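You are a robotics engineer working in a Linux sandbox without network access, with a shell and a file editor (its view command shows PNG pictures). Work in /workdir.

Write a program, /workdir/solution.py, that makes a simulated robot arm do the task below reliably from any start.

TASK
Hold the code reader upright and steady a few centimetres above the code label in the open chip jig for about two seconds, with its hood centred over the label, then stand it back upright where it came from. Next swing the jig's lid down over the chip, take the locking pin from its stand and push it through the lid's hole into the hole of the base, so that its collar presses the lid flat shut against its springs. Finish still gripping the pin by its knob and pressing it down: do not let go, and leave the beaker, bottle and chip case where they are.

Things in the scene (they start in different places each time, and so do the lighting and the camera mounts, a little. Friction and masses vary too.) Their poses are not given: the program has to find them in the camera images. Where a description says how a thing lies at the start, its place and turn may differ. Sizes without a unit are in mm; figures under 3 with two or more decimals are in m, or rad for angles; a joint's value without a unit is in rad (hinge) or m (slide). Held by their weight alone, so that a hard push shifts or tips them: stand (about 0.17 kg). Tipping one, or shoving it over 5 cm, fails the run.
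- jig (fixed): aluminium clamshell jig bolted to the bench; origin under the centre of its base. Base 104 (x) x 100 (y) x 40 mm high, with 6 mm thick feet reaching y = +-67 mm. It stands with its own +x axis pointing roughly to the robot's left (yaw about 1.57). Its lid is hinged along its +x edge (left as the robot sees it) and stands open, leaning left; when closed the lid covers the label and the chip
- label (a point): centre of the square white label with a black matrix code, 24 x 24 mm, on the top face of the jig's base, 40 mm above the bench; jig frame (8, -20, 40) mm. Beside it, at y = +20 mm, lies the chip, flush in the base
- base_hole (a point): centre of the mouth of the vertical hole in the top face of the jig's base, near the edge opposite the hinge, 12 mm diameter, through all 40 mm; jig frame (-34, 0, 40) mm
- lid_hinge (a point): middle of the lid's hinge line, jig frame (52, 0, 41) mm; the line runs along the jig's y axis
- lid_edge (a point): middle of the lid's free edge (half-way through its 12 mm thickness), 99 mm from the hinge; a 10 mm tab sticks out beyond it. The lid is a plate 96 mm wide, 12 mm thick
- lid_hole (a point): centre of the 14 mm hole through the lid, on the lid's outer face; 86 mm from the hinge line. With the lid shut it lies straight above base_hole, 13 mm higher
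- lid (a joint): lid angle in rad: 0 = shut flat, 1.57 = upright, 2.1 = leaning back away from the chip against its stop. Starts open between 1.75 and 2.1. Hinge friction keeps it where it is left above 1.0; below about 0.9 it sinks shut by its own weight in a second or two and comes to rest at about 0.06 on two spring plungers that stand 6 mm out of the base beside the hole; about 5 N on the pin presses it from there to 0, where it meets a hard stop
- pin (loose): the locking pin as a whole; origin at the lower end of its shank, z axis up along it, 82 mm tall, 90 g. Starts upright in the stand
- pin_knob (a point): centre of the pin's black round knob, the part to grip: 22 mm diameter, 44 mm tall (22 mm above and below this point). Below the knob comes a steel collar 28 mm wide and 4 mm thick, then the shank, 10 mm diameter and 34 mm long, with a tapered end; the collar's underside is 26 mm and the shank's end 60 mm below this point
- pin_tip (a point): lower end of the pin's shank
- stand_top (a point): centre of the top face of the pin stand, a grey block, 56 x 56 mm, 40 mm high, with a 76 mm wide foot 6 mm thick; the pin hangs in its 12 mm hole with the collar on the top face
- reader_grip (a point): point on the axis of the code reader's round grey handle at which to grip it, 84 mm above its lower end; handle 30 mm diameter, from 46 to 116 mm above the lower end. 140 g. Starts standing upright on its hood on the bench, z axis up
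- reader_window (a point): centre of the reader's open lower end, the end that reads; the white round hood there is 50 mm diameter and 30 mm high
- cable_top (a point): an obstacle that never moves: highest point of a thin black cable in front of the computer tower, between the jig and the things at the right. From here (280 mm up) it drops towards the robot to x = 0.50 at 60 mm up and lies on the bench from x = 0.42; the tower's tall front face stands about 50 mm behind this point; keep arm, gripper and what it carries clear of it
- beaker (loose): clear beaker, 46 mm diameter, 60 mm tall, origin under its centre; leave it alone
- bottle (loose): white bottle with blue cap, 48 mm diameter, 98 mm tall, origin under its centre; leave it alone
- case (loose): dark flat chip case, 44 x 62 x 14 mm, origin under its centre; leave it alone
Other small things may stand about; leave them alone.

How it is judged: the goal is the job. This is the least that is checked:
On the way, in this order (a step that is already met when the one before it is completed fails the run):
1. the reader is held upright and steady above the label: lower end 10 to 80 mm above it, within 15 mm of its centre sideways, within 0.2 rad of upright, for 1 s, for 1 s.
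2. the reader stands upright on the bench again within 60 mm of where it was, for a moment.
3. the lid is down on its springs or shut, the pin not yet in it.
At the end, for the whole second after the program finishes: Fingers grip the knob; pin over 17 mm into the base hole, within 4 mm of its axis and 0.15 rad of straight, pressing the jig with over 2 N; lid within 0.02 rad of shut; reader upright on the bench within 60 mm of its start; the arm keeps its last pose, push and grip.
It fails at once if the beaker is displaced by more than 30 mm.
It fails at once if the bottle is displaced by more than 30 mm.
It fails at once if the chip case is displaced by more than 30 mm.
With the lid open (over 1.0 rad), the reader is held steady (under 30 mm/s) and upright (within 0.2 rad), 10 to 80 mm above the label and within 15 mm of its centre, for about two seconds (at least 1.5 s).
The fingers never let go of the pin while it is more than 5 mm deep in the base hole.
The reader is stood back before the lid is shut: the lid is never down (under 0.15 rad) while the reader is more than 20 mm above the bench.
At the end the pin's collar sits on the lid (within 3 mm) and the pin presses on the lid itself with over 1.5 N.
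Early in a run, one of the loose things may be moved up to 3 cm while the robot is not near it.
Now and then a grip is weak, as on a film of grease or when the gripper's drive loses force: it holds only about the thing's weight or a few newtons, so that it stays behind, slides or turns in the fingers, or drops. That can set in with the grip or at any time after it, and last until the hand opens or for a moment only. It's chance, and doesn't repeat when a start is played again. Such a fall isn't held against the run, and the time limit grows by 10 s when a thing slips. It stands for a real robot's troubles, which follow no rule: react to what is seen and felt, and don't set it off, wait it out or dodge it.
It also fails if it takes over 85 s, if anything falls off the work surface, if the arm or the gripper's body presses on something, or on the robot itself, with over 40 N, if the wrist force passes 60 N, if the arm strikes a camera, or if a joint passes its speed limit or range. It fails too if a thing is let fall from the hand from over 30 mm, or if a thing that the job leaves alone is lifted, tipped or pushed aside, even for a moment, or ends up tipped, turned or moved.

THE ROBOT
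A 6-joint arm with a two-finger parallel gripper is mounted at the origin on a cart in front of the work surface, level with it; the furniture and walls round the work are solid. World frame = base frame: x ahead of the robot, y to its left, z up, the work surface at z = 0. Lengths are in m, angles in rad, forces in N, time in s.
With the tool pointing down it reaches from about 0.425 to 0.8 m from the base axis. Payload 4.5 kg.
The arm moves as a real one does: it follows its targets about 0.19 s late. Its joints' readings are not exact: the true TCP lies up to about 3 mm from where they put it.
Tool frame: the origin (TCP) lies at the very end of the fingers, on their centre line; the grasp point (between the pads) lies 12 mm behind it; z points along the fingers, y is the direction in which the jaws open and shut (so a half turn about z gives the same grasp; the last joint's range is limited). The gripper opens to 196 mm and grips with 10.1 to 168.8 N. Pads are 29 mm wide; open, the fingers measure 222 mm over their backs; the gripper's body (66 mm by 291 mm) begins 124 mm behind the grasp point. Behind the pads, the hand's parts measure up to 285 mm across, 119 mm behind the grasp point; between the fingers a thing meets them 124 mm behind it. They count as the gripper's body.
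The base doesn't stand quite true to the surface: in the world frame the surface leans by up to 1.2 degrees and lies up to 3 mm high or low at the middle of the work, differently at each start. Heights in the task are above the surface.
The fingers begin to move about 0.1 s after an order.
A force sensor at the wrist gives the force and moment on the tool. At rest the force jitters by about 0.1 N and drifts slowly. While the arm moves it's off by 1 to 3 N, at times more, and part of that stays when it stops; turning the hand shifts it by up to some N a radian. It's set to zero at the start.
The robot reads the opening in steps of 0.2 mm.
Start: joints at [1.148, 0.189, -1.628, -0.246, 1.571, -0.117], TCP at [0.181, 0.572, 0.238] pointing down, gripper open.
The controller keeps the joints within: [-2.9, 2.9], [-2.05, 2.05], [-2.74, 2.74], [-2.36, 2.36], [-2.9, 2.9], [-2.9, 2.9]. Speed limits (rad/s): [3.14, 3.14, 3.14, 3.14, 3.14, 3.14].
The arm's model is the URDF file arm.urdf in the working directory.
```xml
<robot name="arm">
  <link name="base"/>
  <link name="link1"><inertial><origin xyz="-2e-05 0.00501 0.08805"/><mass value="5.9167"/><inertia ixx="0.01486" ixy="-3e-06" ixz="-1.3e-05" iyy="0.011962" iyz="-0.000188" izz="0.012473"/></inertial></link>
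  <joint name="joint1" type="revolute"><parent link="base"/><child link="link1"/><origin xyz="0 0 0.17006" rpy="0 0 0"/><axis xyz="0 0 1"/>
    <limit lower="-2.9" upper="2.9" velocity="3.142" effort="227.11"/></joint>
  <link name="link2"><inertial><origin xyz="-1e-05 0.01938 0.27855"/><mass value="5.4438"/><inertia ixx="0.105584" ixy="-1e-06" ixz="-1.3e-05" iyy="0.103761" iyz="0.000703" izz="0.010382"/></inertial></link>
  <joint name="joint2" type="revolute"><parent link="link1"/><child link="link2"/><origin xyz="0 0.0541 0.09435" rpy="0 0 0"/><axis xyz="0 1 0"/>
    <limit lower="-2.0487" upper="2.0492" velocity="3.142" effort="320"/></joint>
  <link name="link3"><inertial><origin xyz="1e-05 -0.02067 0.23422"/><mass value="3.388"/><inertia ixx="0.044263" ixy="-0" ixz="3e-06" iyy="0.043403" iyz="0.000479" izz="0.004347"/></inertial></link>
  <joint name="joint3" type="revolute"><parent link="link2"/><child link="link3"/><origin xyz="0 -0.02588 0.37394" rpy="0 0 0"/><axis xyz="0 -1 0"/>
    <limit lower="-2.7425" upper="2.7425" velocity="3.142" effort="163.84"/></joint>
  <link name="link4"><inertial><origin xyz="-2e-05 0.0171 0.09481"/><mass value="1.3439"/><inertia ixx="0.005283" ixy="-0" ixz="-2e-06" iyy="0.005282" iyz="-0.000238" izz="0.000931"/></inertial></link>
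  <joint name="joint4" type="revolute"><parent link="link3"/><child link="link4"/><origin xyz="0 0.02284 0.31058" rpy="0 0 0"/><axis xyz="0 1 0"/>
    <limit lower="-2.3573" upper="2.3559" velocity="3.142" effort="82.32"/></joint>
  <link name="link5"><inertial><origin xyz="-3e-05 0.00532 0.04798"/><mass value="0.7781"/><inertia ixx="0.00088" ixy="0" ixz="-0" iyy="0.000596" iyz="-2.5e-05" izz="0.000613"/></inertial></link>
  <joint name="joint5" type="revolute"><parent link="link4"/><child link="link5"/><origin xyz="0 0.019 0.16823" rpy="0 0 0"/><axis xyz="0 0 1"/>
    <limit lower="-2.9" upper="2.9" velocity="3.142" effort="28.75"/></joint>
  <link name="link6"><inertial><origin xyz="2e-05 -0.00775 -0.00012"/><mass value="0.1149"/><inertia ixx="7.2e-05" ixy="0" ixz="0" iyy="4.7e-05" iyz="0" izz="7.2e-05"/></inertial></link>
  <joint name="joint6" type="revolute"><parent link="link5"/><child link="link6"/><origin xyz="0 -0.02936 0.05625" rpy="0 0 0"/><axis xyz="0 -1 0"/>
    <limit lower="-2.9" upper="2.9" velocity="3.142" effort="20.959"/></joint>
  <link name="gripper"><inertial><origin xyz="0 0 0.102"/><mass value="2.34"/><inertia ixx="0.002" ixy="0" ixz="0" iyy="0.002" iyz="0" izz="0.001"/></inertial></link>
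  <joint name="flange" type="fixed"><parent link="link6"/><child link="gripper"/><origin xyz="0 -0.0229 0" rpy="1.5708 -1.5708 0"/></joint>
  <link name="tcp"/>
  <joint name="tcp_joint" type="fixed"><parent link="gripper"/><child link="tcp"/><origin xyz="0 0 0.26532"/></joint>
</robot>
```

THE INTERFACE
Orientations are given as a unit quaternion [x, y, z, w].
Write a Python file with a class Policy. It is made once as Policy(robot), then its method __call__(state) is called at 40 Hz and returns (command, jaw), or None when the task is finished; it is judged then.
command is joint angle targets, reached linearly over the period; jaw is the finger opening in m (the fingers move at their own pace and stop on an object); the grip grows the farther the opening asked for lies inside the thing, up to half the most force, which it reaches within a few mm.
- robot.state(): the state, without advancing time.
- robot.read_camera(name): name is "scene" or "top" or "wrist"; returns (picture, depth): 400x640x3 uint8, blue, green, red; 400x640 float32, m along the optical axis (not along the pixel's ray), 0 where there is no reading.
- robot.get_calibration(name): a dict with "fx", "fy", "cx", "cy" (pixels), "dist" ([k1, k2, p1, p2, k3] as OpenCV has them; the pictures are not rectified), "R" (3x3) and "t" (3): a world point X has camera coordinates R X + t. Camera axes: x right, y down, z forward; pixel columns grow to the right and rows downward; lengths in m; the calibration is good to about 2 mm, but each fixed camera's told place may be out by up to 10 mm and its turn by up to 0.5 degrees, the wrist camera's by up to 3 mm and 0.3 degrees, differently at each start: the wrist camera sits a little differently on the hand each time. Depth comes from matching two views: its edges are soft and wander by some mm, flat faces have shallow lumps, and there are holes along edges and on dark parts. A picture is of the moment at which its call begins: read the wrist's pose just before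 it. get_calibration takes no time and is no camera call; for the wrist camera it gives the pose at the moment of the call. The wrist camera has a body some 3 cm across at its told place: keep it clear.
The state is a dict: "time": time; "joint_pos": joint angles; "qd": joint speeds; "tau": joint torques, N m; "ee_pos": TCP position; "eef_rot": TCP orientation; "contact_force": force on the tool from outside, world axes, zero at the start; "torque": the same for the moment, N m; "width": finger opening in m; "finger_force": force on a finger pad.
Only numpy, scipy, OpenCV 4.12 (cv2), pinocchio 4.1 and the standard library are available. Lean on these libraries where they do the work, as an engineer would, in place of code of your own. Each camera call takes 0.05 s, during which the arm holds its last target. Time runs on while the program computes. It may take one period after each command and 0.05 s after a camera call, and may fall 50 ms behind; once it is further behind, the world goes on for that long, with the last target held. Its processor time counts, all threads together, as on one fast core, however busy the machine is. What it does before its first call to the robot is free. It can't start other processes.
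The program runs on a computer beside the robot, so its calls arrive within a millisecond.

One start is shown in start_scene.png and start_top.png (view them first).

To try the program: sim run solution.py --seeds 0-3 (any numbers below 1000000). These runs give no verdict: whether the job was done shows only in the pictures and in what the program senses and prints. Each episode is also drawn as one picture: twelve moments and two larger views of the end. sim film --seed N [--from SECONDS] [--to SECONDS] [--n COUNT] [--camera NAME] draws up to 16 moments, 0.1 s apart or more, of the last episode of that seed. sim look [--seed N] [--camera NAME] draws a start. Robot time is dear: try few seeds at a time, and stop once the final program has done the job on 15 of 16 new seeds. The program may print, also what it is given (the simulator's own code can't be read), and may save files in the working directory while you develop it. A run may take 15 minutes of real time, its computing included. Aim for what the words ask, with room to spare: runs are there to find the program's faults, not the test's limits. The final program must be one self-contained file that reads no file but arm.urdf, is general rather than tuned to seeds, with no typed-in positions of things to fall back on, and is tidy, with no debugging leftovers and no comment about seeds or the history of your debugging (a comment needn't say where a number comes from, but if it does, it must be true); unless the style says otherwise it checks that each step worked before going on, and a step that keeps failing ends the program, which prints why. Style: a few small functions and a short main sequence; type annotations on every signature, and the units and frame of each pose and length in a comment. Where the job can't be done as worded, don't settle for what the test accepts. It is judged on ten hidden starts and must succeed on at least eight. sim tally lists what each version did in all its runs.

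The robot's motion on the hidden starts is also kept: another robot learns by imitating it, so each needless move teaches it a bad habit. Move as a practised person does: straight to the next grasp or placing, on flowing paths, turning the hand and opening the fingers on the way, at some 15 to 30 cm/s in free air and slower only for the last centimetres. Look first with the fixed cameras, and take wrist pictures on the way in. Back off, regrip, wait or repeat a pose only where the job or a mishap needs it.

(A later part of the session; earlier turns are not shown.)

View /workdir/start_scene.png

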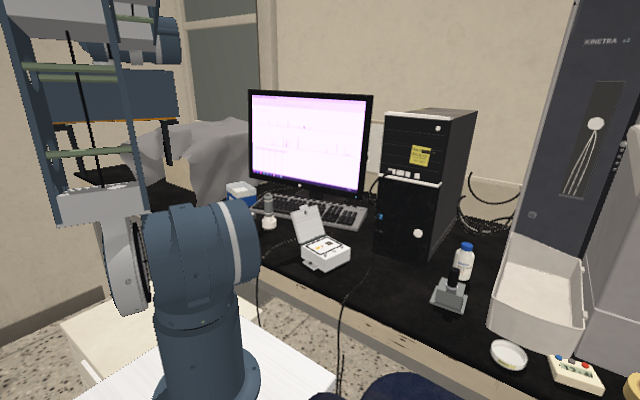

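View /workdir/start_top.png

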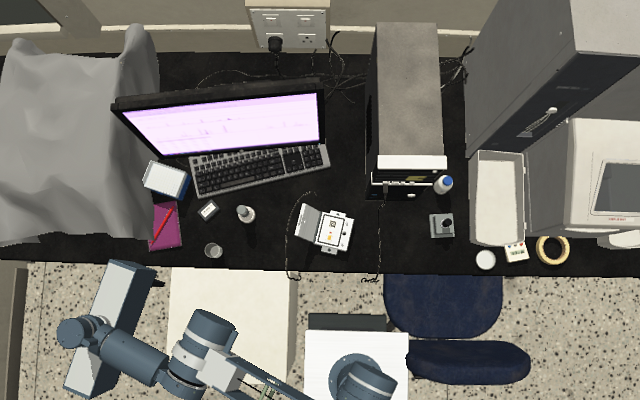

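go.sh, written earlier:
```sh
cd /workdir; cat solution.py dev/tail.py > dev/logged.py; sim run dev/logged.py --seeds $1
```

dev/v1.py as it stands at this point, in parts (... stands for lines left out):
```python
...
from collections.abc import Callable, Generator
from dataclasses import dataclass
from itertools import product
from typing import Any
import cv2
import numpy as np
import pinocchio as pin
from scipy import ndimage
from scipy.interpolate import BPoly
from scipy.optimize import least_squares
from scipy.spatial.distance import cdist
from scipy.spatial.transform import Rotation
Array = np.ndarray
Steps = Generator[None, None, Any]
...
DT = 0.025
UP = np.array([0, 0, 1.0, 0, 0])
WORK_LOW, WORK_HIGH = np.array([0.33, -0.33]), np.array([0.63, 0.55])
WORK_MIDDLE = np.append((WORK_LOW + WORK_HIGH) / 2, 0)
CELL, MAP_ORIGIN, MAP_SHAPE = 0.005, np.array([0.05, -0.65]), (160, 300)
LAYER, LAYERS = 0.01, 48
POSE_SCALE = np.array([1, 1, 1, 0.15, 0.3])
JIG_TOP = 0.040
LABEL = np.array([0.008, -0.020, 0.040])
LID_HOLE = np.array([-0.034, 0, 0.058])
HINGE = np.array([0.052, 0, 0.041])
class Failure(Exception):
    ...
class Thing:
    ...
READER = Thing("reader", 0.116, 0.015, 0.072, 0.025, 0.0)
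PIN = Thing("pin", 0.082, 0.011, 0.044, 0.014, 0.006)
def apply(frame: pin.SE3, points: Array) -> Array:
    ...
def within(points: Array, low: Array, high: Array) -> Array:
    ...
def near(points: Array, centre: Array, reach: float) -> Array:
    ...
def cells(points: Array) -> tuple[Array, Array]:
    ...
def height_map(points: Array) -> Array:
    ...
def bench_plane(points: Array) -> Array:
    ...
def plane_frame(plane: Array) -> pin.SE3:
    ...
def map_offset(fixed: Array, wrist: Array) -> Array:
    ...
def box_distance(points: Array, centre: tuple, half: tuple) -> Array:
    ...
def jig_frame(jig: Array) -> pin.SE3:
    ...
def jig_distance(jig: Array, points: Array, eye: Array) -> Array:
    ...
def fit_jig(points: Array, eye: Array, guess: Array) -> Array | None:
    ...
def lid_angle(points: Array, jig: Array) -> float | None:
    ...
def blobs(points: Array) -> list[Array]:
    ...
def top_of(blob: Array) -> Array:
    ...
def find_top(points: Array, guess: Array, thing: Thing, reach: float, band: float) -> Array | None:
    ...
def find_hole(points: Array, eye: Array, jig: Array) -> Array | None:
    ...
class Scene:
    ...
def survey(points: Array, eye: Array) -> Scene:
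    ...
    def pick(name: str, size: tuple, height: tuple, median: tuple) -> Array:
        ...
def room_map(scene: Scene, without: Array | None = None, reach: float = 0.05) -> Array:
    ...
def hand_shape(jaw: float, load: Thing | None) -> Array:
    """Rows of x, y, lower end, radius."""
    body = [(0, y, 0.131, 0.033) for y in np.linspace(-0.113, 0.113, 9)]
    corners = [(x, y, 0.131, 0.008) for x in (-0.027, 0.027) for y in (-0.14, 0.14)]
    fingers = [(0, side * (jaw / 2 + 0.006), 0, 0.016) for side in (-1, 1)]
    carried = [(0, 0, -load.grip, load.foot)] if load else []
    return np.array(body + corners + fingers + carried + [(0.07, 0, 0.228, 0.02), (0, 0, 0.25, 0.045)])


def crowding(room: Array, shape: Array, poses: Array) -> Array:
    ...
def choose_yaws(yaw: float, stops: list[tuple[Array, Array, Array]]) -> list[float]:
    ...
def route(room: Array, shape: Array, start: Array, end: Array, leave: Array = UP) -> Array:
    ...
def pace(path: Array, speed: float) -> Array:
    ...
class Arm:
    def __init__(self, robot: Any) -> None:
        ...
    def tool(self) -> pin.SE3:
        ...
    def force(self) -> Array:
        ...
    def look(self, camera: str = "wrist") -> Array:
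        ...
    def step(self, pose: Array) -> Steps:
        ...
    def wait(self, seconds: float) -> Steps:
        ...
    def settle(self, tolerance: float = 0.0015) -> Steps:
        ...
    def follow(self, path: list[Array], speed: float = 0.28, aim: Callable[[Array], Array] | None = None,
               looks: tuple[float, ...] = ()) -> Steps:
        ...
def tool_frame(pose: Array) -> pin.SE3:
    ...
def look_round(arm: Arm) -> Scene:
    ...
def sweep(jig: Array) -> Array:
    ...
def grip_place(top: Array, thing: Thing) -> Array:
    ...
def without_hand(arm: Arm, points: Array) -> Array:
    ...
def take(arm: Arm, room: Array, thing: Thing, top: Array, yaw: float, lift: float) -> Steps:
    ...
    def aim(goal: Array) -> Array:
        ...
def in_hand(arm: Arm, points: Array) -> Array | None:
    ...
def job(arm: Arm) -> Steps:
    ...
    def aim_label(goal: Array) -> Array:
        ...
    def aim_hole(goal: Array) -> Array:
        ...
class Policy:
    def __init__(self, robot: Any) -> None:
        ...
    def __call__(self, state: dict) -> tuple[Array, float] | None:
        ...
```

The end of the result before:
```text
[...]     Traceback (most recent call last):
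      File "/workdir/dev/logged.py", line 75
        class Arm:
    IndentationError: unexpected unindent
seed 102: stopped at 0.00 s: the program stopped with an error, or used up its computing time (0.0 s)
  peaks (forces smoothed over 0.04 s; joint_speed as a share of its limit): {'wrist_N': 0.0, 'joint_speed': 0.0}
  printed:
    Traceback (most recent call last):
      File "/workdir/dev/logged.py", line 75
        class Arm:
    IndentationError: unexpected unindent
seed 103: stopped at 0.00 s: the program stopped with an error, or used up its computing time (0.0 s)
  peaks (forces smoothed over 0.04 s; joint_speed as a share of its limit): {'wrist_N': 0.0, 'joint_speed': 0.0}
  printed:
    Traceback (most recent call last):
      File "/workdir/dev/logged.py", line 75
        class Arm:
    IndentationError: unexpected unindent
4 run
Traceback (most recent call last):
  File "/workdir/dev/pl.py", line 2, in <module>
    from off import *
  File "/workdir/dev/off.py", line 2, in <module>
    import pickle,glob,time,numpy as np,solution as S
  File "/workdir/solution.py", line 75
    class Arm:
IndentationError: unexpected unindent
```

```bash
cd /workdir; cp solution.py dev/broken.py; sed -n 20,80p solution.py; echo ......; sed -n '/^READER = /,/^# -* the arm/p' dev/v3.py
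```

```text
from scipy.spatial.distance import cdist
from scipy.spatial.transform import Rotation

Array = np.ndarray
Range = tuple[float, float]
Steps = Generator[None, None, Any]  # a piece of motion: yields once per control period

cv2.setNumThreads(1)

DT = 0.025  # s, control period
TRIES = 5  # attempts at a step before giving up
Z = np.array([0, 0, 1.0])
UP = np.array([0, 0, 1.0, 0, 0])  # upwards, as a change of hand pose
POSE_SCALE = np.array([1, 1, 1, 0.15, 0.3])  # m of path that a unit of each hand pose entry counts for

WORK_LOW, WORK_HIGH = np.array([0.33, -0.33]), np.array([0.63, 0.55])  # m, xy corners of the area searched
WORK_MIDDLE = np.append((WORK_LOW + WORK_HIGH) / 2, 0)
CELL, MAP_ORIGIN, MAP_SHAPE = 0.005, np.array([0.05, -0.65]), (160, 300)  # height maps: m, xy in m, cells
LAYER, LAYERS = 0.01, 48  # m, height step of the free-room maps, and their number

# m, jig frame
LABEL = np.array([0.008, -0.020, 0.040])
HINGE = np.array([0.052, 0, 0.041])
LID_HOLE = np.array([-0.034, 0, 0.058])  # with the lid resting on its springs
PIN_SEAT = np.array([-0.034, 0, 0.019])  # the pin's tip when its collar holds the lid shut
SPRUNG = 0.06  # rad, lid angle on the springs
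READ_GAP, READ_TIME = 0.035, 2.0  # m from label to hood; s
MOST_SLIDE = 0.01  # m that a thing may slide in the fingers without needing a fresh grip
FIRM_GRIP = 45.0  # N on a pad; about half of a sound grip
PRESS = 16.0  # N on the pin at the end


class Failure(Exception):
    """A step did not work; the message says why."""


@dataclass(frozen=True, eq=False)
class Thing:
    """A round thing to be carried. Heights are in m above its lower end, along its axis."""
    name: str
    profile: Array  # outline as rows of (radius, height), from the centre of the top downwards
    grip: float  # height of the TCP when gripping
    on_jig: Array  # m, jig frame: its lower end if it slips out of the fingers over its place on the jig

    @property
    def height(self) -> float:
        return self.profile[0, 1]

    @property
    def radius(self) -> float:
        return self.profile[1, 0]  # m, where it is gripped

    @property
    # ---------------------------------------------------------------- the arm

class Arm:
    """Streams hand poses to the robot, and gives its senses in the bench frame."""

    def __init__(self, robot: Any) -> None:
        self.model = pin.buildModelFromUrdf("arm.urdf")
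        self.data, self.tcp = self.model.createData(), self.model.getFrameId("tcp")
......
READER = Thing("reader", np.array([(0, 116), (15, 116), (15, 46), (25, 30), (25, 0)]) / 1000, 0.072)
PIN = Thing("pin", np.array([(0, 82), (11, 82), (11, 38), (14, 38), (14, 34), (5, 34), (5, 0)]) / 1000, 0.044)
PIN_IN_STAND = 0.006  # m from the bench to the pin's tip


@dataclass
class Stance:
    """Where a round thing is: its lower end (m) and the unit axis towards its top, in one frame."""
    foot: Array
    axis: Array = field(default_factory=Z.copy)

    @property
    def slanted(self) -> bool:
        return abs(self.axis[2]) < 0.92

    def moved(self, frame: pin.SE3) -> "Stance":
        return Stance(frame.act(self.foot), frame.rotation @ self.axis)


@dataclass
class View:
    """One depth picture."""
    points: Array  # m
    sound: Array  # whether each point is on a surface, not one of the strays that trail from edges
    eye: Array  # m, the camera's place
    tool: pin.SE3  # the tool's pose at that moment


@dataclass
class Scene:
    """What is known about the bench."""
    clutter: Array  # m, points on everything but the jig, the reader and the pin
    cable: Array  # m, points along the top of the cable
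    jig: Array  # jig pose
    things: dict[Thing, Stance]  # where each was last seen out of the hand
    regripped: set[Thing] = field(default_factory=set)
    yaws: dict[str, float] = field(default_factory=dict)  # rad, the hand's planned yaw at each stop


# ---------------------------------------------------------------- seeing

def apply(frame: pin.SE3, points: Array) -> Array:
    return points @ frame.rotation.T.astype(points.dtype) + frame.translation.astype(points.dtype)


def within(points: Array, low: Array, high: Array) -> Array:
    return points[np.all((points[:, :2] > low) & (points[:, :2] < high), axis=1)]


def near(points: Array, centre: Array, reach: float) -> Array:
    return points[np.hypot(points[:, 0] - centre[0], points[:, 1] - centre[1]) < reach]


def cells(points: Array) -> tuple[Array, Array]:
    index = np.floor((points[..., :2] - MAP_ORIGIN) / CELL).astype(int)
    return np.clip(index[..., 0], 0, MAP_SHAPE[0] - 1), np.clip(index[..., 1], 0, MAP_SHAPE[1] - 1)


def height_map(points: Array) -> Array:
    heights = np.full(MAP_SHAPE, -1, np.float32)
    np.maximum.at(heights, cells(points), points[:, 2].astype(np.float32))
    return heights


def bench_plane(points: Array) -> Array:
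    low = within(points[::5], WORK_LOW + 0.03, WORK_HIGH)
    low = low[abs(low[:, 2]) < 0.04]
    terms = np.c_[low[:, :2] - WORK_MIDDLE[:2], np.ones(len(low))]
    plane = np.array([0, 0, np.percentile(low[:, 2], 35)])
    for tolerance in (0.01, 0.006, 0.003, 0.003):
        on = abs(terms @ plane - low[:, 2]) < tolerance
        plane = np.linalg.lstsq(terms[on], low[on, 2])[0]
    return plane


def plane_frame(plane: Array) -> pin.SE3:
    turn = pin.exp3(np.array([plane[1], -plane[0], 0]))
    return pin.SE3(turn, WORK_MIDDLE + [0, 0, plane[2]] - turn @ WORK_MIDDLE)


def map_offset(fixed: Array, wrist: Array) -> Array:
    seen = height_map(within(wrist[wrist[:, 2] < 0.2], WORK_LOW - 0.08, WORK_HIGH + 0.12))
    known = height_map(fixed)
    known = np.clip(np.where(known > -1, known, ndimage.maximum_filter(known, 3)), -0.02, 0.1)
    i, j = np.nonzero(seen > -1)
    heights, shifts = np.clip(seen[i, j], -0.02, 0.1), np.array(list(product(range(-5, 6), repeat=2)))
    misfit = np.array([np.minimum(abs(known[i - a, j - b] - heights), 0.015).mean() for a, b in shifts])
    return np.append(CELL * np.average(shifts, axis=0, weights=np.exp(-20 * misfit / misfit.min())), 0)


def box_distance(points: Array, centre: tuple, half: tuple) -> Array:
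    over = abs(points - centre) - half
    return np.linalg.norm(np.maximum(over, 0), axis=1) + np.minimum(over.max(axis=1), 0)


def jig_frame(jig: Array) -> pin.SE3:
    return pin.SE3(pin.exp3(np.array([0, 0, jig[3]])), jig[:3].copy())


def jig_distance(jig: Array, points: Array, eye: Array) -> Array:
    local = apply(jig_frame(jig).inverse(), points)
    swing = pin.exp3(np.array([0, jig[4], 0]))
    from_inside = ((jig_frame(jig).actInv(eye) - HINGE) @ swing)[2] < 0.006
    base = box_distance(local, (0, 0, 0.01), (0.052, 0.050, 0.03))
    lid = box_distance((local - HINGE) @ swing, (-0.0495, 0, 0.02 if from_inside else -0.008), (0.0495, 0.048, 0.02))
    return np.where(abs(base) < abs(lid), base, lid)


def fit_jig(points: Array, eye: Array, guess: Array) -> Array | None:
    points = points[(points[:, 2] > 0.025) & (points[:, 2] < 0.16)]
    points = near(points, guess, 0.17).astype(float)
    points = points[abs(jig_distance(guess, points, eye)) < 0.02]
    if len(points) < 600:
        return None
    points = points[::len(points) // 600]
    scale = np.array([1, 1, 1, 15, 15.0])
    fit = least_squares(lambda jig: np.append(jig_distance(jig, points, eye), 0.3 * (jig - guess) / scale), guess,
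                        loss="soft_l1", f_scale=0.002, x_scale=scale, max_nfev=15, ftol=1e-3)
    return fit.x if np.median(abs(fit.fun)) < 0.003 else None


def lid_angle(points: Array, jig: Array) -> float | None:
    local = apply(jig_frame(jig).inverse(), near(points, jig, 0.17)) - HINGE
    reach = np.hypot(local[:, 0], local[:, 2])
    lid = local[(abs(local[:, 1]) < 0.04) & (reach > 0.05) & (reach < 0.1) & (local[:, 2] > 0.009)]
    if len(lid) < 100:
        return None
    return float(np.median(np.arctan2(lid[:, 2], -lid[:, 0]) - np.arcsin(0.012 / np.hypot(lid[:, 0], lid[:, 2]))))


def away_from_hand(view: View, load: Thing | None = None, held: Stance | None = None) -> Array:
    """The picture's sound points (m) without the fingers and without a load held so in the tool frame."""
    local = apply(view.tool.inverse(), view.points)
    keep = view.sound & ((local[:, 2] > 0.005) | (abs(local[:, 0]) > 0.025))
    if load:
        close = np.flatnonzero(keep & (abs(local[:, 1]) < 0.04) & (abs(local[:, 0]) < 0.1))
        keep[close] = thing_distance(load, held, local[close]) > 0.008
    return view.points[keep]


def blobs(points: Array) -> list[Array]:
    """Split points into the heaps that stand apart when seen from above."""
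    filled = ndimage.binary_closing(height_map(points) > -1, np.ones((2, 2)))
    labels, count = ndimage.label(ndimage.binary_opening(filled, np.ones((3, 3))))
    owner = labels[cells(points)]
    return [points[owner == k] for k in range(1, count + 1) if np.sum(owner == k) > 40]


def top_of(blob: Array) -> Array:
    """Middle (m) of a heap's highest face."""
    return np.median(blob[blob[:, 2] > np.percentile(blob[:, 2], 97) - 0.008], axis=0)


def thing_distance(thing: Thing, stance: Stance, points: Array) -> Array:
    """Signed distance (m) of points from a thing's surface; stance and points share a frame."""
    offset = points - stance.foot
    along = offset @ stance.axis
    flat = np.c_[np.linalg.norm(offset - np.outer(along, stance.axis), axis=1), along][:, None] - thing.profile[:-1]
    edges = np.diff(thing.profile, axis=0)
    share = np.clip((flat * edges).sum(axis=2) / (edges ** 2).sum(axis=1), 0, 1)
    gaps = np.linalg.norm(flat - share[..., None] * edges, axis=2)
    outward = flat[..., 1] * edges[:, 0] - flat[..., 0] * edges[:, 1]
    nearest = np.arange(len(points)), gaps.argmin(axis=1)
    return np.copysign(gaps[nearest], outward[nearest])


def fit_thing(points: Array, thing: Thing, guess: Stance, shifts: Array, turns: Array) -> tuple[Stance, float]:
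    """Fit a thing to points, moving it only along the rows of shifts and turning it about those of turns.

    Returns its stance, in the points' frame, and the share of the points that lie on it.
    """
    points = points[::max(1, len(points) // 300)].astype(float)

    def stance(change: Array) -> Stance:
        axis = pin.exp3(change[len(shifts):] @ turns / 0.04) @ guess.axis  # turns count as m at a 0.04 m lever
        return Stance(guess.foot + change[:len(shifts)] @ shifts + thing.grip * (guess.axis - axis), axis)

    fit = least_squares(lambda change: thing_distance(thing, stance(change), points), np.zeros(len(shifts) + len(turns)),
                        loss="soft_l1", f_scale=0.0007, x_scale=0.005, max_nfev=15, ftol=1e-3)
    return stance(fit.x), float(np.mean(abs(fit.fun) < 0.002))


def find_upright(view: View, thing: Thing, guess: Array) -> Stance | None:
    """The thing, if it stands within about 0.06 m of where its lower end is guessed to be."""
    points = near(away_from_hand(view), guess, 0.085)
    top = guess[2] + thing.height
    found = []
    for blob in blobs(points[abs(points[:, 2] - top) < 0.02]):
        centre = top_of(blob)
        upper = near(points[points[:, 2] > top - 0.035], centre, thing.radius + 0.012)
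        stance, share = fit_thing(upper, thing, Stance(centre - thing.height * Z), np.eye(3), np.empty((0, 3)))
        if share > 0.7 and abs(stance.foot[2] - guess[2]) < 0.008:
            found.append(stance)
    return min(found, key=lambda stance: np.linalg.norm(stance.foot - guess), default=None)


def neighbours(view: View, place: Array) -> Array:
    """Points (m) on the things that stand close round a place (m)."""
    points = near(away_from_hand(view), place, 0.11)
    return points[(cdist(points[:, :2], [place[:2]])[:, 0] > 0.045) & (points[:, 2] > 0.05) & (points[:, 2] < 0.12)]


def find_fallen(view: View, scene: Scene, thing: Thing) -> Stance | None:
    """The thing, lying or standing on the bench or the jig, among what was not there before."""
    points = within(away_from_hand(view), WORK_LOW, WORK_HIGH)
    known = ndimage.maximum_filter(obstacle_heights(scene, thing), 3)
    points = points[(points[:, 2] > np.maximum(known[cells(points)], 0) + 0.009) & (points[:, 2] < 0.17)]
    side_area = -2 * np.trapezoid(*thing.profile.T)  # m2
    best, best_share = None, 0.75
    for blob in blobs(points):
        if not 0.3 < np.sum(height_map(blob) > -1) * CELL ** 2 / side_area < 1.5:
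            continue
        middle, lengthwise = blob.mean(axis=0), np.linalg.eigh(np.cov(blob.T))[1][:, 2]
        guesses = [Stance(top_of(blob) - thing.height * Z)]
        for axis in (lengthwise, -lengthwise):
            top = middle + np.percentile((blob - middle) @ axis, 99) * axis - 0.7 * thing.radius * Z
            guesses.append(Stance(top - thing.height * axis, axis))
        for guess in guesses:
            stance, share = fit_thing(blob, thing, guess, np.eye(3), null_space(guess.axis[None]).T)
            resting = stance.axis[2] > 0.99 and thing is READER or abs(stance.axis[2]) < 0.3
            print("DBG cand", len(blob), stance, share)
            if share > best_share and resting and -0.008 < stance.foot[2] < 0.085:
                best, best_share = stance if stance.slanted else Stance(stance.foot), share
    return best


def find_held(view: View, thing: Thing, last: Stance) -> Stance | None:
    """The thing between the fingers, in the tool frame, allowing for a slide or a turn since it was last seen."""
    local = apply(view.tool.inverse(), near(view.points, view.tool.translation, 0.1))
    local = local[(abs(local[:, 1]) < 0.6 * thing.radius) & (abs(local[:, 2] + 0.01) < 0.05)]
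    pads, sample = np.array([0, 0, -0.012]), local[::max(1, len(local) // 150)]
    guesses = [Stance(pads + turn @ (last.foot - slide * last.axis - pads), turn @ last.axis)
               for turn in (pin.exp3(np.array([0, angle, 0])) for angle in (0, -0.2, 0.2))
               for slide in np.arange(-0.01, 0.045, 0.005)]
    guess = max(guesses, key=lambda stance: np.sum(abs(thing_distance(thing, stance, sample)) < 0.003))
    local = local[abs(thing_distance(thing, guess, local)) < 0.008]
    if not last.slanted:  # seen end-on, only the gripped part shows sharply
        local = local[(local - guess.foot) @ guess.axis > thing.profile[2, 1] + 0.002]
    if len(local) < 60:
        return None
    stance, share = fit_thing(local, thing, guess, np.eye(3), np.eye(3)[1:2])
    if np.linalg.norm(stance.axis - last.axis) < 0.05:  # rad; so small a turn is lost in the depth's noise
        middle = thing.height - 0.015
        stance = Stance(stance.foot + middle * (stance.axis - last.axis), last.axis)
    return stance if share > 0.7 else None


def find_hole(view: View, jig: Array) -> Array | None:
    """Centre (m) of the mouth of the hole in the lowered lid: the disc through which the camera sees deeper."""
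    lid = jig_frame(jig) * pin.SE3(pin.exp3(np.array([0, SPRUNG, 0])), LID_HOLE)  # on its face, at the hole
    local, eye = apply(lid.inverse(), near(view.points, jig, 0.1)), lid.actInv(view.eye)
< truncated lines 314-319 >
... face
    close = np.linalg.norm(crossing, axis=1) < 0.021
    deep = np.clip((level - local[close, 2]) / 0.003 - 1, -1, 1)  # -1 on the face, 1 well below it
    centres = np.mgrid[-0.01:0.0101:0.0005, -0.01:0.0101:0.0005].reshape(2, -1).T
    radius = cdist(centres, crossing[close])
    inside = np.clip((0.0068 - radius) / 0.0015, -1, 1) * (radius < 0.011)
    score = np.maximum(inside, 0) @ deep + np.minimum(inside, 0) @ np.maximum(deep, 0)
    best = radius[score.argmax()]
    hole, rim = deep[best < 0.006], deep[(best > 0.008) & (best < 0.011)]
    if len(hole) < 25 or hole.mean() < 0.7 or len(rim) < 40 or rim.mean() > -0.5:
        return None
    return lid.act(np.append(np.average(centres, axis=0, weights=np.exp((score - score.max()) / 1.5)), level))


def pick_blob(found: list[Array], name: str, length: tuple, height: tuple, median: tuple) -> Array:
    """The heap whose length, top height and median height (m) lie in the given ranges."""
    fits = [blob for blob in found if height[0] < top_of(blob)[2] < height[1]
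            and length[0] < np.sqrt(12 * np.linalg.eigvalsh(np.cov(blob[:, :2].T))[1]) < length[1]
            and median[0] < np.median(blob[:, 2]) < median[1]]
    if not fits:
        raise Failure(f"the {name} is not to be seen")
    return max(fits, key=lambda blob: np.sum(abs(blob[:, 2] - np.mean(height)) < 0.006))


def find_cable(points: Array) -> Array:
    """Points (m) along the top of the cable, from its plug in the tower's face out to where it drops."""
    tall = within(points[points[:, 2] > 0.18], WORK_LOW, WORK_HIGH)
    face = np.percentile(tall[tall[:, 2] > 0.33, 0], 3)
    plug = tall[tall[:, 0] < face - 0.012]
    if len(plug) == 0:
        raise Failure("the cable is not to be seen")
    return np.linspace([face - 0.055, np.median(plug[:, 1]), 0.29], [face, np.median(plug[:, 1]), 0.29], 20)


def survey(view: View, correction: pin.SE3) -> Scene:
    """Find everything in the top camera's picture, taken with the arm off the bench."""
    points = apply(correction, view.points)
    points = points[(points[:, 2] > 0.01) & (points[:, 0] > np.where(points[:, 2] > 0.2, 0.38, 0.3))]
    found = blobs(within(points[(points[:, 2] > 0.025) & (points[:, 2] < 0.16)], WORK_LOW, WORK_HIGH))
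    body = pick_blob(found, "jig", (0.11, 0.22), (0.1, 0.16), (0.03, 0.06))
    base, lid = body[body[:, 2] < 0.05].mean(axis=0), body[body[:, 2] > 0.08].mean(axis=0)
    jig = fit_jig(body, view.eye, np.array([*base[:2], 0, np.arctan2(lid[1] - base[1], lid[0] - base[0]), 1.9]))
    if jig is None:
        raise Failure("the jig's shape does not fit the picture")
    reader = top_of(pick_blob(found, "reader", (0.02, 0.06), (0.106, 0.126), (0.045, 0.1)))
    knob = top_of(pick_blob(found, "pin", (0.045, 0.08), (0.07, 0.1), (0.03, 0.055)))
    taken = (abs(jig_distance(jig, points, view.eye)) < 0.02) | (cdist(points[:, :2], [reader[:2], knob[:2]]).min(axis=1) < 0.045)
    things = {READER: Stance(np.append(reader[:2], 0)), PIN: Stance(np.append(knob[:2], PIN_IN_STAND))}
    return Scene(points[~taken | (points[:, 2] > 0.17)], find_cable(points), jig, things)


# ---------------------------------------------------------------- planning

def tool_frame(pose: Array) -> pin.SE3:
    """The tool's frame at a hand pose."""
    return pin.SE3(Rotation.from_euler("ZYX", [pose[3], pose[4], np.pi]).as_matrix(), pose[:3].copy())


def usual_grip(thing: Thing) -> Stance:
    """A thing's stance in the tool frame when it is gripped straight from above."""
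    return Stance(thing.grip * Z, -Z)


def holding_pose(held: Stance, foot: Array, yaw: float) -> Array:
    """The hand pose that puts a thing, held so in the tool frame, upright with its lower end at foot (m)."""
    pose = np.array([0, 0, 0, yaw, np.arctan2(-held.axis[0], -held.axis[2])])
    pose[:3] = foot - tool_frame(pose).rotation @ held.foot
    return pose


def jig_points(jig: Array) -> Array:
    """Points (m) on top of the jig's base and lid."""
    sheet = np.mgrid[-0.108:0.001:0.004, -0.05:0.051:0.004, 0:1].reshape(3, -1).T
    lid = (sheet + 0.012 * Z) @ pin.exp3(np.array([0, jig[4], 0])).T
    return apply(jig_frame(jig), np.vstack([sheet, lid]) + HINGE)


def obstacle_heights(scene: Scene, wanted: Thing) -> Array:
    """Height map (m) of everything known but the wanted thing."""
    clutter = ndimage.grey_opening(ndimage.grey_closing(height_map(scene.clutter), 2), 2)
    posts = [stance.foot + thing.height * stance.axis for thing, stance in scene.things.items() if thing != wanted]
    return np.maximum.reduce([clutter, height_map(jig_points(scene.jig)),
                              ndimage.maximum_filter(height_map(scene.cable), (1, 3)),
                              ndimage.maximum_filter(height_map(np.array(posts)), 11)])


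def room_map(scene: Scene, wanted: Thing) -> Array:
    """For each height layer and map cell, the level distance (m) to anything that tall, the wanted thing apart."""
    heights = obstacle_heights(scene, wanted)
    free = [(heights < max(k * LAYER, 0.02)).astype(np.uint8) for k in range(LAYERS)]
    return np.minimum(CELL * (np.array([cv2.distanceTransform(layer, cv2.DIST_L2, 5) for layer in free]) - 0.5), 0.09)


def hand_shape(jaw: float, hanging: float = 0.0) -> Array:
    """The hand as upright columns: rows of tool x, tool y, height of the lower end above the TCP, radius (m).

    jaw is the opening, and hanging how far a carried thing reaches below the TCP (m).
    """
    body = [(0, y, 0.131, 0.033) for y in np.linspace(-0.113, 0.113, 7)]
    back = [(0, y, 0.21, 0.033) for y in (-0.112, 0.112)]  # counts when the hand leans
    corners = [(x, y, 0.131, 0.008) for x in (-0.027, 0.027) for y in (-0.14, 0.14)]
    fingers = [(0, side * (jaw / 2 + 0.006), 0, 0.016) for side in (-1, 1)]
    camera_and_wrist = [(0.07, 0, 0.228, 0.02), (0, 0, 0.3, 0.055)]
    return np.array(body + back + corners + fingers + camera_and_wrist + [(0, 0, -hanging, 0.025 if hanging else 0)])


def crowding(room: Array, shape: Array, poses: Array) -> Array:
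    """Cost of hand poses: rises as the hand comes within 40 mm of something, or the arm runs out of range."""
    x, y, z, yaw, tilt = np.moveaxis(poses[..., None], -2, 0)
    ahead = shape[:, 0] * np.cos(tilt) + shape[:, 2] * np.sin(tilt)
    low = z + shape[:, 2] * np.cos(tilt) - shape[:, 0] * np.sin(tilt)
    index = [(low - 0.023) / LAYER,
             (x + ahead * np.cos(yaw) - shape[:, 1] * np.sin(yaw) - MAP_ORIGIN[0]) / CELL - 0.5,
             (y + ahead * np.sin(yaw) + shape[:, 1] * np.cos(yaw) - MAP_ORIGIN[1]) / CELL - 0.5]
    gaps = ndimage.map_coordinates(room, index, order=1, mode="nearest") - shape[:, 3]
    cramp, body = (np.maximum(0.04 - gaps, 0) / 0.015) ** 3, shape[:, 2] > 0
    twist = yaw - np.arctan2(y, x)  # about the last joint's angle
    stretch = np.hypot(x, y) + 0.45 * np.sin(tilt) * np.cos(twist)  # m; small when the elbow is folded tight
    strain = 100 * np.maximum(abs(twist) - 2.72, 0) + (np.maximum(0.39 - stretch, 0) / 0.035) ** 3
    return cramp[..., body].max(axis=-1) + cramp[..., ~body].max(axis=-1, initial=0) + strain[..., 0]


def choose_yaws(yaw: float, stops: list[tuple[Array, Array, Array]]) -> list[float]:
    """A yaw for each stop (room map, hand shape, TCP places in m) that keeps clear with little turning in all."""
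    options = np.arange(-3.5, 3.8, 0.05)
    turn = abs(options[:, None] - options)
    cost, came_from = abs(options - yaw), []
    for room, shape, places in stops:
        poses = np.array([[[*place, option, 0] for place in np.atleast_2d(places)] for option in options])
        onward = (cost + crowding(room, shape, poses).max(axis=1))[:, None] + turn + 0.05 * turn ** 2
        came_from.append(onward.argmin(axis=0))
        cost = onward.min(axis=0)
    chosen = [int(cost.argmin())]
    for step in reversed(came_from):
        chosen.append(step[chosen[-1]])
    return list(options[chosen[:0:-1]])


def clearest(room: Array, shape: Array, held: Stance, foot: Array, yaw: float, swing: float = 0.6) -> Array:
    """The holding pose at this yaw, turned by up to swing only if it has become cramped there."""
    turns = np.linspace(-swing, swing, 41)
    poses = np.array([holding_pose(held, foot, yaw + turn) for turn in turns])
    return poses[np.argmin(crowding(room, shape, poses) + 3.6 * abs(turns) / swing)]


def side_grip(thing: Thing, lying: Stance, yaw: float, tilt: float) -> Array:
    """The hand pose at this yaw and tilt that grips a lying thing, the fingertips just clear of what it lies on."""
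    depth = thing.radius - 0.003 - 0.0145 * abs(np.sin(tilt))  # m, of the TCP below the thing's axis
    return np.array([*lying.foot + (thing.grip + 0.009) * lying.axis - depth * Z, yaw, tilt])


def plan_side_grip(room: Array, thing: Thing, lying: Stance, yaw: float) -> tuple[Array, float]:
    """A hand pose that grips a lying thing, and by how much (rad) to turn the thing where it lies.

    With no turn, the hand leans over the thing's top end, so that swinging through upright stands it up.
    Where there is no room for that, the hand comes straight down and turns the thing to where there is.
    """
    shape, heading = hand_shape(opening(thing)), np.arctan2(-lying.axis[1], -lying.axis[0])
    plans = []
    for turn in np.arange(-8, 9) * np.pi / 8:
        leaning = side_grip(thing, lying, (heading + turn + np.pi) % (2 * np.pi) - np.pi, -0.75)
        for half_turns in (-1, 0, 1) if turn else ():
            straight = side_grip(thing, lying, heading + half_turns * np.pi, 0)
            turning = straight + np.outer(np.linspace(0, turn, 9), [0, 0, 0, 1, 0])
            cost = crowding(room, shape, turning).max() + 3 + abs(turn) + 0.2 * abs(straight[3] - yaw)
            plans.append((cost + crowding(room, shape, leaning), straight, turn))
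        if not turn:
            plans.append((2 * crowding(room, shape, leaning), leaning, 0.0))
    return min(plans, key=lambda plan: plan[0])[1:]


def curve(controls: Array, count: int) -> Array:
    """Samples of the Bezier curve with these control points (first axis)."""
    return BPoly(np.asarray(controls, float)[:, None], [0, 1])(np.linspace(0, 1, count))


def route(room: Array, shape: Array, start: Array, end: Array, rising: bool = True) -> Array:
    """Hand poses along a short, smooth and clear arch that comes down on end."""
    ease = min(0.028, np.linalg.norm((end - start) * POSE_SCALE) / 8) * UP
    spline = BSpline(np.r_[0, 0, 0, np.linspace(0, 1, 7), 1, 1, 1], np.eye(9), 3)
    straight = np.array([start, start + rising * ease, *np.linspace(start, end, 5) + 2 * ease, end + ease, end])
    straight[2:7] += np.outer([0.08, 0.03, 0, -0.03, -0.08], end - start)

    def paths(shifts: Array, count: int) -> Array:
        """Paths for rows of scaled shifts of the five middle control points, their tilts apart."""
        moves = np.pad(shifts.reshape(-1, 5, 4) / POSE_SCALE[:4], ((0, 0), (2, 2), (0, 1)))
        return spline(np.linspace(0, 1, count)) @ (straight + moves)

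    def cost(shifts: Array) -> Array:
        poses = paths(shifts, 43)
        steps = np.diff(poses, axis=1) * POSE_SCALE
        off_bench = 20 * np.maximum(WORK_LOW[0] + 0.04 - poses[:, 1:, 0], 0) * (shape[-1, 3] > 0)
        weight = 1 + 3 * crowding(room, shape, poses[:, 1:]) + off_bench
        return (np.linalg.norm(steps, axis=2) * weight).sum(axis=1) + 250 * (np.diff(steps, axis=1) ** 2).sum(axis=(1, 2))

    def cost_and_slope(shifts: Array) -> tuple[float, Array]:
        costs = cost(shifts + np.vstack([np.zeros(20), 0.0002 * np.eye(20)]))
        return costs[0], (costs[1:] - costs[0]) / 0.0002

    bulge = np.array([0.6, 1, 1, 1, 0.6])
    starts = np.array([np.outer(bulge, [-pull, 0, lift, turn]).ravel() for pull, lift, turn
                       in product((0, 0.05, 0.1, 0.15), (0, 0.04, 0.08, 0.12), (-0.08, 0, 0.08))])
    best = minimize(lambda x: (lambda c, g: (c, 0.02 * g))(*cost_and_slope(0.02 * x)), starts[cost(starts).argmin()] / 0.02,
                    jac=True, method="L-BFGS-B", options={"maxfun": 40, "ftol": 1e-4})
    path = paths(0.02 * best.x, 150)[0]
    if crowding(room, shape[shape[:, 2] > 0], path).max() > 12:  # the hand's body would pass within about 6 mm
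        raise Failure(f"there is no clear way to {end.round(3)}")
    return path


def pace(path: Array, speed: float) -> Array:
    """One hand pose per control period along a path: up to speed (m/s), easing in, out and round bends."""
    along = np.append(0, np.cumsum(np.linalg.norm(np.diff(path, axis=0) * POSE_SCALE, axis=1) + 1e-9))
    marks = np.linspace(0, along[-1], max(8, int(along[-1] / 0.003)))
    even = np.array([np.interp(marks, along, column) for column in path.T]).T
    bend = np.linalg.norm(np.gradient(np.gradient(even[:, :3], marks, axis=0), marks, axis=0), axis=1)
    limit = np.minimum(speed ** 2, 1.2 / np.maximum(bend, 1e-6))  # squared speed; 1.2 m/s2 in bends
    limit[[0, -1]] = 0
    ahead = marks - marks[:, None]
    speeds = np.sqrt((limit + 2 * ahead * np.where(ahead > 0, 0.45, -0.7)).min(axis=1))  # m/s2 braking, starting
    times = np.append(0, np.cumsum(2 * np.diff(marks) / (speeds[1:] + speeds[:-1])))
    ticks = np.arange(-DT, times[-1] + 3 * DT, DT)
    poses = np.array([np.interp(ticks, times, column) for column in even.T]).T
    return ndimage.uniform_filter1d(poses, 5, axis=0, mode="nearest")


def lid_stroke(jig: Array) -> Array:
    """TCP places (m) that drop behind the open lid and sweep it over to about 0.6 rad, from where it sinks."""
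    behind = 0.045 - 0.105 * np.cos(min(jig[4] + 0.1, 2.1))
    controls = [(behind, 0, 0.11), (behind, 0, 0.062), (behind - 0.02, 0, 0.066), (0, 0, 0.072),
                (-0.025, 0, 0.066), (-0.04, 0, 0.05)]  # m from the hinge, jig axes
    return apply(jig_frame(jig), curve(controls, 40) + HINGE)


def plan_yaws(scene: Scene, yaw: float) -> dict[str, float]:
    """The hand's yaw at each stop of the job, starting from this one."""
    jig, reader, pin_foot = jig_frame(scene.jig), scene.things[READER].foot, scene.things[PIN].foot
    room = room_map(replace(scene, jig=scene.jig - UP), PIN)  # the jig, sunk, does not count
    at_reader = (room_map(scene, READER), hand_shape(opening(READER)), reader + READER.grip * Z)
    stops = {"reader": at_reader,
             "label": (room, hand_shape(0), jig.act(LABEL) + (READ_GAP + READER.grip) * Z),
             "home": at_reader,
             "lid": (room, hand_shape(0), lid_stroke(scene.jig)[::13]),
             "pin": (room, hand_shape(opening(PIN)), pin_foot + PIN.grip * Z),
             "hole": (room, hand_shape(0), jig.act(PIN_SEAT) + PIN.grip * Z)}
    return dict(zip(stops, choose_yaws(yaw, list(stops.values()))))


def opening(thing: Thing) -> float:
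    """Finger opening (m) with which to come down on a thing."""
    return 2 * thing.radius + 0.04


# ---------------------------------------------------------------- the arm
```

```bash
cd /workdir; python3 - <<'E'
import re
b=open('dev/broken.py').read();v=open('dev/v3.py').read()
mark="# ---------------------------------------------------------------- the arm"
head=b[:b.index("    "+mark)]+'''    def opening(self) -> float:
        return 2 * self.radius + 0.04  # m between the fingers as they come down on it


'''
tail=b[b.index(mark):]
s=v[v.index("READER = Thing"):v.index("def opening(thing")]
def rep(a,b):
    global s
    assert s.count(a)==1,a
    s=s.replace(a,b)
def cut(a,b,new=''):
    global s
    i=s.index(a);j=s.index(b,i);s=s[:i]+new+s[j:]
def doc(sig,text):
    global s
    s,n=re.subn(r"(def %s\(.*:\n)"%sig,lambda m:m.group(1)+'    """'+text+'"""\n',s);assert n==1,sig
rep("/ 1000, 0.072)","/ 1000, 0.072, LABEL)");rep("/ 1000, 0.044)","/ 1000, 0.044,\n            LID_HOLE - 0.034 * Z)")
cut("    axis: Array = field","\n\n\n@dataclass\nclass View","    axis: Array")
rep("    things: dict[Thing, Stance]  # where each was last seen out of the hand\n    regripped: set[Thing] = field(default_factory=set)\n",
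    "    feet: dict[Thing, Array]  # m, each thing's lower end when it last stood somewhere\n    regripped: set[Thing] = field(default_factory=set)  # things that have had a fresh grip\n")
s=s.replace("pin.exp3(np.array([0, jig[4], 0]))","pitch(jig[4])").replace("pin.exp3(np.array([0, SPRUNG, 0]))","pitch(SPRUNG)")
rep("def within(",'''def pitch(angle: float) -> Array:
    """The rotation about y by an angle (rad)."""
    return pin.exp3(np.array([0.0, angle, 0.0]))


def within(''')
rep("centre: tuple, half: tuple","centre: tuple[float, ...], half: tuple[float, ...]")
rep("length: tuple, height: tuple, median: tuple","length: Range, height: Range, median: Range")
for k,t in dict(apply="Rows of points (m) given in a frame, in that frame's parent.",within="The points between two xy corners (m).",
 near="The points within reach (m) of a centre, seen from above.",cells="Map row and column of each point (m).",
 height_map="The greatest height (m) of the points in each map cell; -1 where there are none.",
 bench_plane="The bench top among points (m, world frame): its slopes along x and y, and its height (m) at the middle.",
 plane_frame="The frame, in the world frame, that has a plane from bench_plane as z = 0.",
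 map_offset="The level shift (m) that lays a fixed camera's points on those of the better calibrated wrist camera.",
 box_distance="Signed distance (m) of points from a box with this centre and half size (m, the points' frame).",
 jig_frame="The jig's frame at a jig pose.",
 jig_distance="Signed distance (m) of points from the jig. The lid is made thick away from the eye (m), so that the face\n    seen cannot be mistaken for the hidden one.",
 fit_jig="The pose of the open jig that fits points (m) seen from eye (m), near a guessed pose.").items(): doc(k,t)
cut("def lid_angle(","def away_from_hand",'''def lid_angle(points: Array, jig: Array) -> float | None:
    """The lid's angle (rad) from points (m) on its outer face."""
    x, y, z = (apply(jig_frame(jig).inverse(), near(points, jig, 0.17)) - HINGE).T
    reach = np.hypot(x, z)
    on = (abs(y) < 0.04) & (reach > 0.03) & (reach < 0.1) & (z > 0.009)
    return float(np.median(np.arctan2(z[on], -x[on]) - np.arcsin(0.012 / reach[on]))) if on.sum() > 100 else None


''')
cut("def fit_thing(","def neighbours(",'''def fit_thing(points: Array, thing: Thing, guess: Stance, turning: bool) -> tuple[Stance, float]:
    """Fit a thing to points (m, any frame) by shifting it and, if turning, by turning it about that frame's y axis.

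    Returns its stance, and the share of the points that lie on it.
    """
    points = points[::max(1, len(points) // 300)].astype(float)

    def stance(change: Array) -> Stance:
        axis = pitch(change[3] / 0.04) @ guess.axis if turning else guess.axis  # the turn is in m at a 0.04 m lever
        return Stance(guess.foot + change[:3] + thing.grip * (guess.axis - axis), axis)

    fit = least_squares(lambda change: thing_distance(thing, stance(change), points), np.zeros(4 if turning else 3),
                        loss="soft_l1", f_scale=0.0007, x_scale=0.005, max_nfev=15, ftol=1e-3)
    return stance(fit.x), float(np.mean(abs(fit.fun) < 0.002))


def find_upright(view: View, thing: Thing, guess: Array) -> Array | None:
    """The lower end (m) of the thing, if it stands within about 0.06 m of this guess."""
    points = near(away_from_hand(view), guess, 0.085)
    top = guess[2] + thing.height
    feet = []
    for blob in blobs(points[abs(points[:, 2] - top) < 0.02]):
        centre = top_of(blob)
        upper = near(points[points[:, 2] > top - 0.035], centre, thing.radius + 0.012)
        stance, share = fit_thing(upper, thing, Stance(centre - thing.height * Z, Z), turning=False)
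        if share > 0.7 and abs(stance.foot[2] - guess[2]) < 0.01:
            feet.append(stance.foot)
    return min(feet, key=lambda foot: np.linalg.norm(foot - guess), default=None)


''')
cut("def find_fallen(","def find_held(")
cut("    local = local[abs(thing_distance(thing, guess, local)) < 0.008]","    if len(local) < 60",
'''    gripped_part = (local - guess.foot) @ guess.axis > thing.profile[2, 1] + 0.002  # the rest is blurred by edges
    local = local[gripped_part & (abs(thing_distance(thing, guess, local)) < 0.008)]
''')
rep("fit_thing(local, thing, guess, np.eye(3), np.eye(3)[1:2])","fit_thing(local, thing, guess, turning=True)")
rep("(pin.exp3(np.array([0, angle, 0])) for angle in (0, -0.2, 0.2))\n               for slide","map(pitch, (0, -0.2, 0.2)) for slide")
rep("things = {READER: Stance(np.append(reader[:2], 0)), PIN: Stance(np.append(knob[:2], PIN_IN_STAND))}","feet = {READER: np.append(reader[:2], 0), PIN: np.append(knob[:2], PIN_IN_STAND)}")
rep("jig, things)","jig, feet)")
rep("(abs(jig_distance(jig, points, view.eye)) < 0.02) | (cdist(points[:, :2], [reader[:2], knob[:2]]).min(axis=1) < 0.045)\n","abs(jig_distance(jig, points, view.eye)) < 0.02\n    taken |= cdist(points[:, :2], [reader[:2], knob[:2]]).min(axis=1) < 0.045\n")
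cut("def obstacle_heights(","def hand_shape(",'''def room_map(scene: Scene, wanted: Thing) -> Array:
    """For each height layer and map cell, the level distance (m) to anything that tall, the wanted thing apart."""
    tops = np.array([foot + thing.height * Z for thing, foot in scene.feet.items() if thing is not wanted])
    heights = np.maximum.reduce([ndimage.grey_opening(ndimage.grey_closing(height_map(scene.clutter), 2), 2),
                                 ndimage.maximum_filter(height_map(scene.cable), (1, 3)),
                                 ndimage.maximum_filter(height_map(tops), 11),
                                 height_map(jig_points(scene.jig))])
    free = [(heights < max(k * LAYER, 0.02)).astype(np.uint8) for k in range(LAYERS)]
    distances = np.array([cv2.distanceTransform(layer, cv2.DIST_L2, 5) for layer in free])  # cells
    return np.minimum(CELL * (distances - 0.5), 0.09)


''')
cut("    back = [(0, y","    corners");rep("body + back + corners","body + corners");rep("(0, 0, 0.3, 0.055)]","(0, 0, 0.27, 0.05)]")
cut("def crowding(","def choose_yaws",'''def crowding(room: Array, shape: Array, poses: Array) -> Array:
    """Cost of near-upright hand poses: rises as the hand comes within 0.04 m of something or the arm nears a limit."""
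    x, y, z, yaw, _ = np.moveaxis(poses[..., None], -2, 0)
    ahead, aside, lower_end, radius = shape.T
    index = [(z + lower_end - 0.023) / LAYER,
             (x + ahead * np.cos(yaw) - aside * np.sin(yaw) - MAP_ORIGIN[0]) / CELL - 0.5,
             (y + ahead * np.sin(yaw) + aside * np.cos(yaw) - MAP_ORIGIN[1]) / CELL - 0.5]
    gaps = ndimage.map_coordinates(room, index, order=1, mode="nearest") - radius
    cramp, body = (np.maximum(0.04 - gaps, 0) / 0.015) ** 3, lower_end > 0
    twisted = np.maximum(abs(yaw - np.arctan2(y, x)) - 2.72, 0)  # rad, of the last joint
    folded = np.maximum(0.39 - np.hypot(x, y), 0)  # m, too near the base
    strain = 100 * twisted + (folded / 0.035) ** 3
    return cramp[..., body].max(axis=-1) + cramp[..., ~body].max(axis=-1, initial=0) + strain[..., 0]


''')
cut("def clearest(","def curve(",'''def clearest(room: Array, shape: Array, pose: Array) -> Array:
    """The hand pose, turned a little if it has become cramped since its yaw was planned."""
    turns = np.linspace(-0.6, 0.6, 25)
    poses = pose + np.outer(turns, [0, 0, 0, 1, 0])
    return poses[np.argmin(crowding(room, shape, poses) + 6 * abs(turns))]


''')
cut("def route(","def pace(",'''def route(room: Array, shape: Array, start: Array, end: Array, rising: bool = True) -> Array:
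    """Hand poses along a short, smooth and clear arch between two hand poses, which comes down on the end."""
    ease = min(0.028, np.linalg.norm((end - start) * POSE_SCALE) / 8) * UP
    middle = start + np.outer([0.08, 0.28, 0.5, 0.72, 0.92], end - start) + 2 * ease
    controls = np.array([start, start + rising * ease, *middle, end + ease, end])
    spline = BSpline(np.r_[0, 0, 0, np.linspace(0, 1, 7), 1, 1, 1], np.eye(9), 3)

    def paths(shifts: Array, count: int) -> Array:
        """A path for each row of shifts (in 0.02 m of path) of the middle control points' x, y, z and yaw."""
        moves = np.pad(0.02 * shifts.reshape(-1, 5, 4) / POSE_SCALE[:4], ((0, 0), (2, 2), (0, 1)))
        return spline(np.linspace(0, 1, count)) @ (controls + moves)

    def cost(shifts: Array) -> Array:
        poses = paths(shifts, 43)
        steps = np.diff(poses, axis=1) * POSE_SCALE
        load_near_edge = np.maximum(WORK_LOW[0] + 0.04 - poses[:, 1:, 0], 0) * (shape[-1, 3] > 0)
        weight = 1 + 3 * crowding(room, shape, poses[:, 1:]) + 20 * load_near_edge
        bending = (np.diff(steps, axis=1) ** 2).sum(axis=(1, 2))
        return (np.linalg.norm(steps, axis=2) * weight).sum(axis=1) + 250 * bending

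    def cost_and_slope(shifts: Array) -> tuple[float, Array]:
        costs = cost(shifts + 0.01 * np.eye(21, 20, -1))
        return costs[0], (costs[1:] - costs[0]) / 0.01

    trials = np.array([np.outer([0.6, 1, 1, 1, 0.6], [-pull, 0, lift, turn]).ravel()
                       for pull, lift, turn in product((0, 2.5, 5, 7.5), (0, 2, 4, 6), (-4, 0, 4))])
    best = minimize(cost_and_slope, trials[cost(trials).argmin()], jac=True, method="L-BFGS-B",
                    options={"maxfun": 40, "ftol": 1e-4})
    path = paths(best.x, 150)[0]
    if crowding(room, shape[shape[:, 2] > 0], path).max() > 12:  # the hand's body would pass within about 6 mm
        raise Failure(f"there is no clear way to {end.round(3)}")
    return path


''')
rep("scene.things[READER].foot, scene.things[PIN].foot","scene.feet[READER], scene.feet[PIN]")
s=re.sub(r"opening\((READER|PIN|thing)\)",r"\1.opening",s)
open('solution.py','w').write(head+s+tail)
E
awk 'length>120' solution.py; wc -l solution.py; grep -n "DBG\|slanted\|things\[" solution.py; OMP_NUM_THREADS=1 python3 dev/pl.py | tail -1 && bash dev/go.sh 100-103
```

```text
918 solution.py
[28.133 28.133 28.133 26.14  26.097 28.141] 0.031679686559523836 0.05975884899999784
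seed 100: ran (23.52 s, 0.2 s of it while the program computed)
  peaks (forces smoothed over 0.04 s; joint_speed as a share of its limit): {'wrist_N': 35.23, 'joint_speed': 0.29}
  printed:
       plan_yaws (array([80., 80., 77., 77., 63., 95.]), array([0.4343, 0.0745]), [array([0.4981, 0.3099]), array([ 0.4265, -0.2014])])
       find_upright [-1.7  3.9 -1. ]
       lid_angle 0.65
       find_upright [-2.8  2.  -2.4]
       find_hole [-0.6  1.6 -0.3]
       pressed [-2.6  0.2 16.2] tip-seat -0.7 lid -0.0010312242621036694
    data/run_7455983084.pkl end 22.1
seed 101: ran (27.83 s, 0.38 s of it while the program computed)
  peaks (forces smoothed over 0.04 s; joint_speed as a share of its limit): {'wrist_N': 17.78, 'joint_speed': 0.49}
  printed:
       plan_yaws (array([-138., -100., -138.,  -57.,   23.,  103.]), array([0.4725, 0.0649]), [array([ 0.4843, -0.1896]), array([0.4681, 0.3477])])
       find_upright [ 2.4  2.3 -3.8]
       lid_angle 0.65
       find_upright [-3.2  2.3 -1.4]
       find_hole [ 1.7  6.  -0.2]
       pressed [-3.9 -0.5 18.2] tip-seat -0.5 lid 0.0014626492355401949
    data/run_7453308300.pkl end 26.4
seed 102: ran (29.7 s, 0.28 s of it while the program computed)
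  peaks (forces smoothed over 0.04 s; joint_speed as a share of its limit): {'wrist_N': 25.36, 'joint_speed': 0.34}
  printed:
       plan_yaws (array([117., 117., 117., 123., 132., 126.]), array([0.4887, 0.0487]), [array([ 0.3754, -0.2894]), array([0.5212, 0.3161])])
       find_upright [-3.  -0.7 -4.1]
       lid_angle 0.62
       find_upright [-0.2  0.5 -4. ]
    at 21.8 s the pin needed a fresh grip
       find_hole [-3.8  2.3 -0.6]
       pressed [-2.8 -1.  16.8] tip-seat -0.8 lid -0.008549347475455688
    data/run_7454835972.pkl end 28.3
    WEAK 51 [[19.7, 47.30303507298231, 0.021041999999999998, 0.006999999999999999], [20.425, 24.07125234603882, 0.021376, 0.006999999999999999], [21.475, 0.0, 0.06179, 0.006999999999999999]]
seed 103: ran (25.05 s, 0.2 s of it while the program computed)
  peaks (forces smoothed over 0.04 s; joint_speed as a share of its limit): {'wrist_N': 25.37, 'joint_speed': 0.29}
  printed:
       plan_yaws (array([ 66.,  80.,  66.,  80.,  72., 106.]), array([0.4769, 0.0662]), [array([0.5173, 0.349 ]), array([ 0.4852, -0.2395])])
       find_upright [ 0.1 -4.4 -3.5]
       lid_angle 0.64
       find_upright [-0.6 -2.5 -2.9]
       find_hole [-1.4  3.5 -0.7]
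       pressed [-1.6 -0.8 14.5] tip-seat -0.3 lid -0.005491163498080959
    data/run_7451171690.pkl end 23.6
seed 100 drawn, picture: /workdir/pics/film_72_100.png
seed 101 drawn, picture: /workdir/pics/film_72_101.png
seed 102 drawn, picture: /workdir/pics/film_72_102.png
seed 103 drawn, picture: /workdir/pics/film_72_103.png
4 run
```

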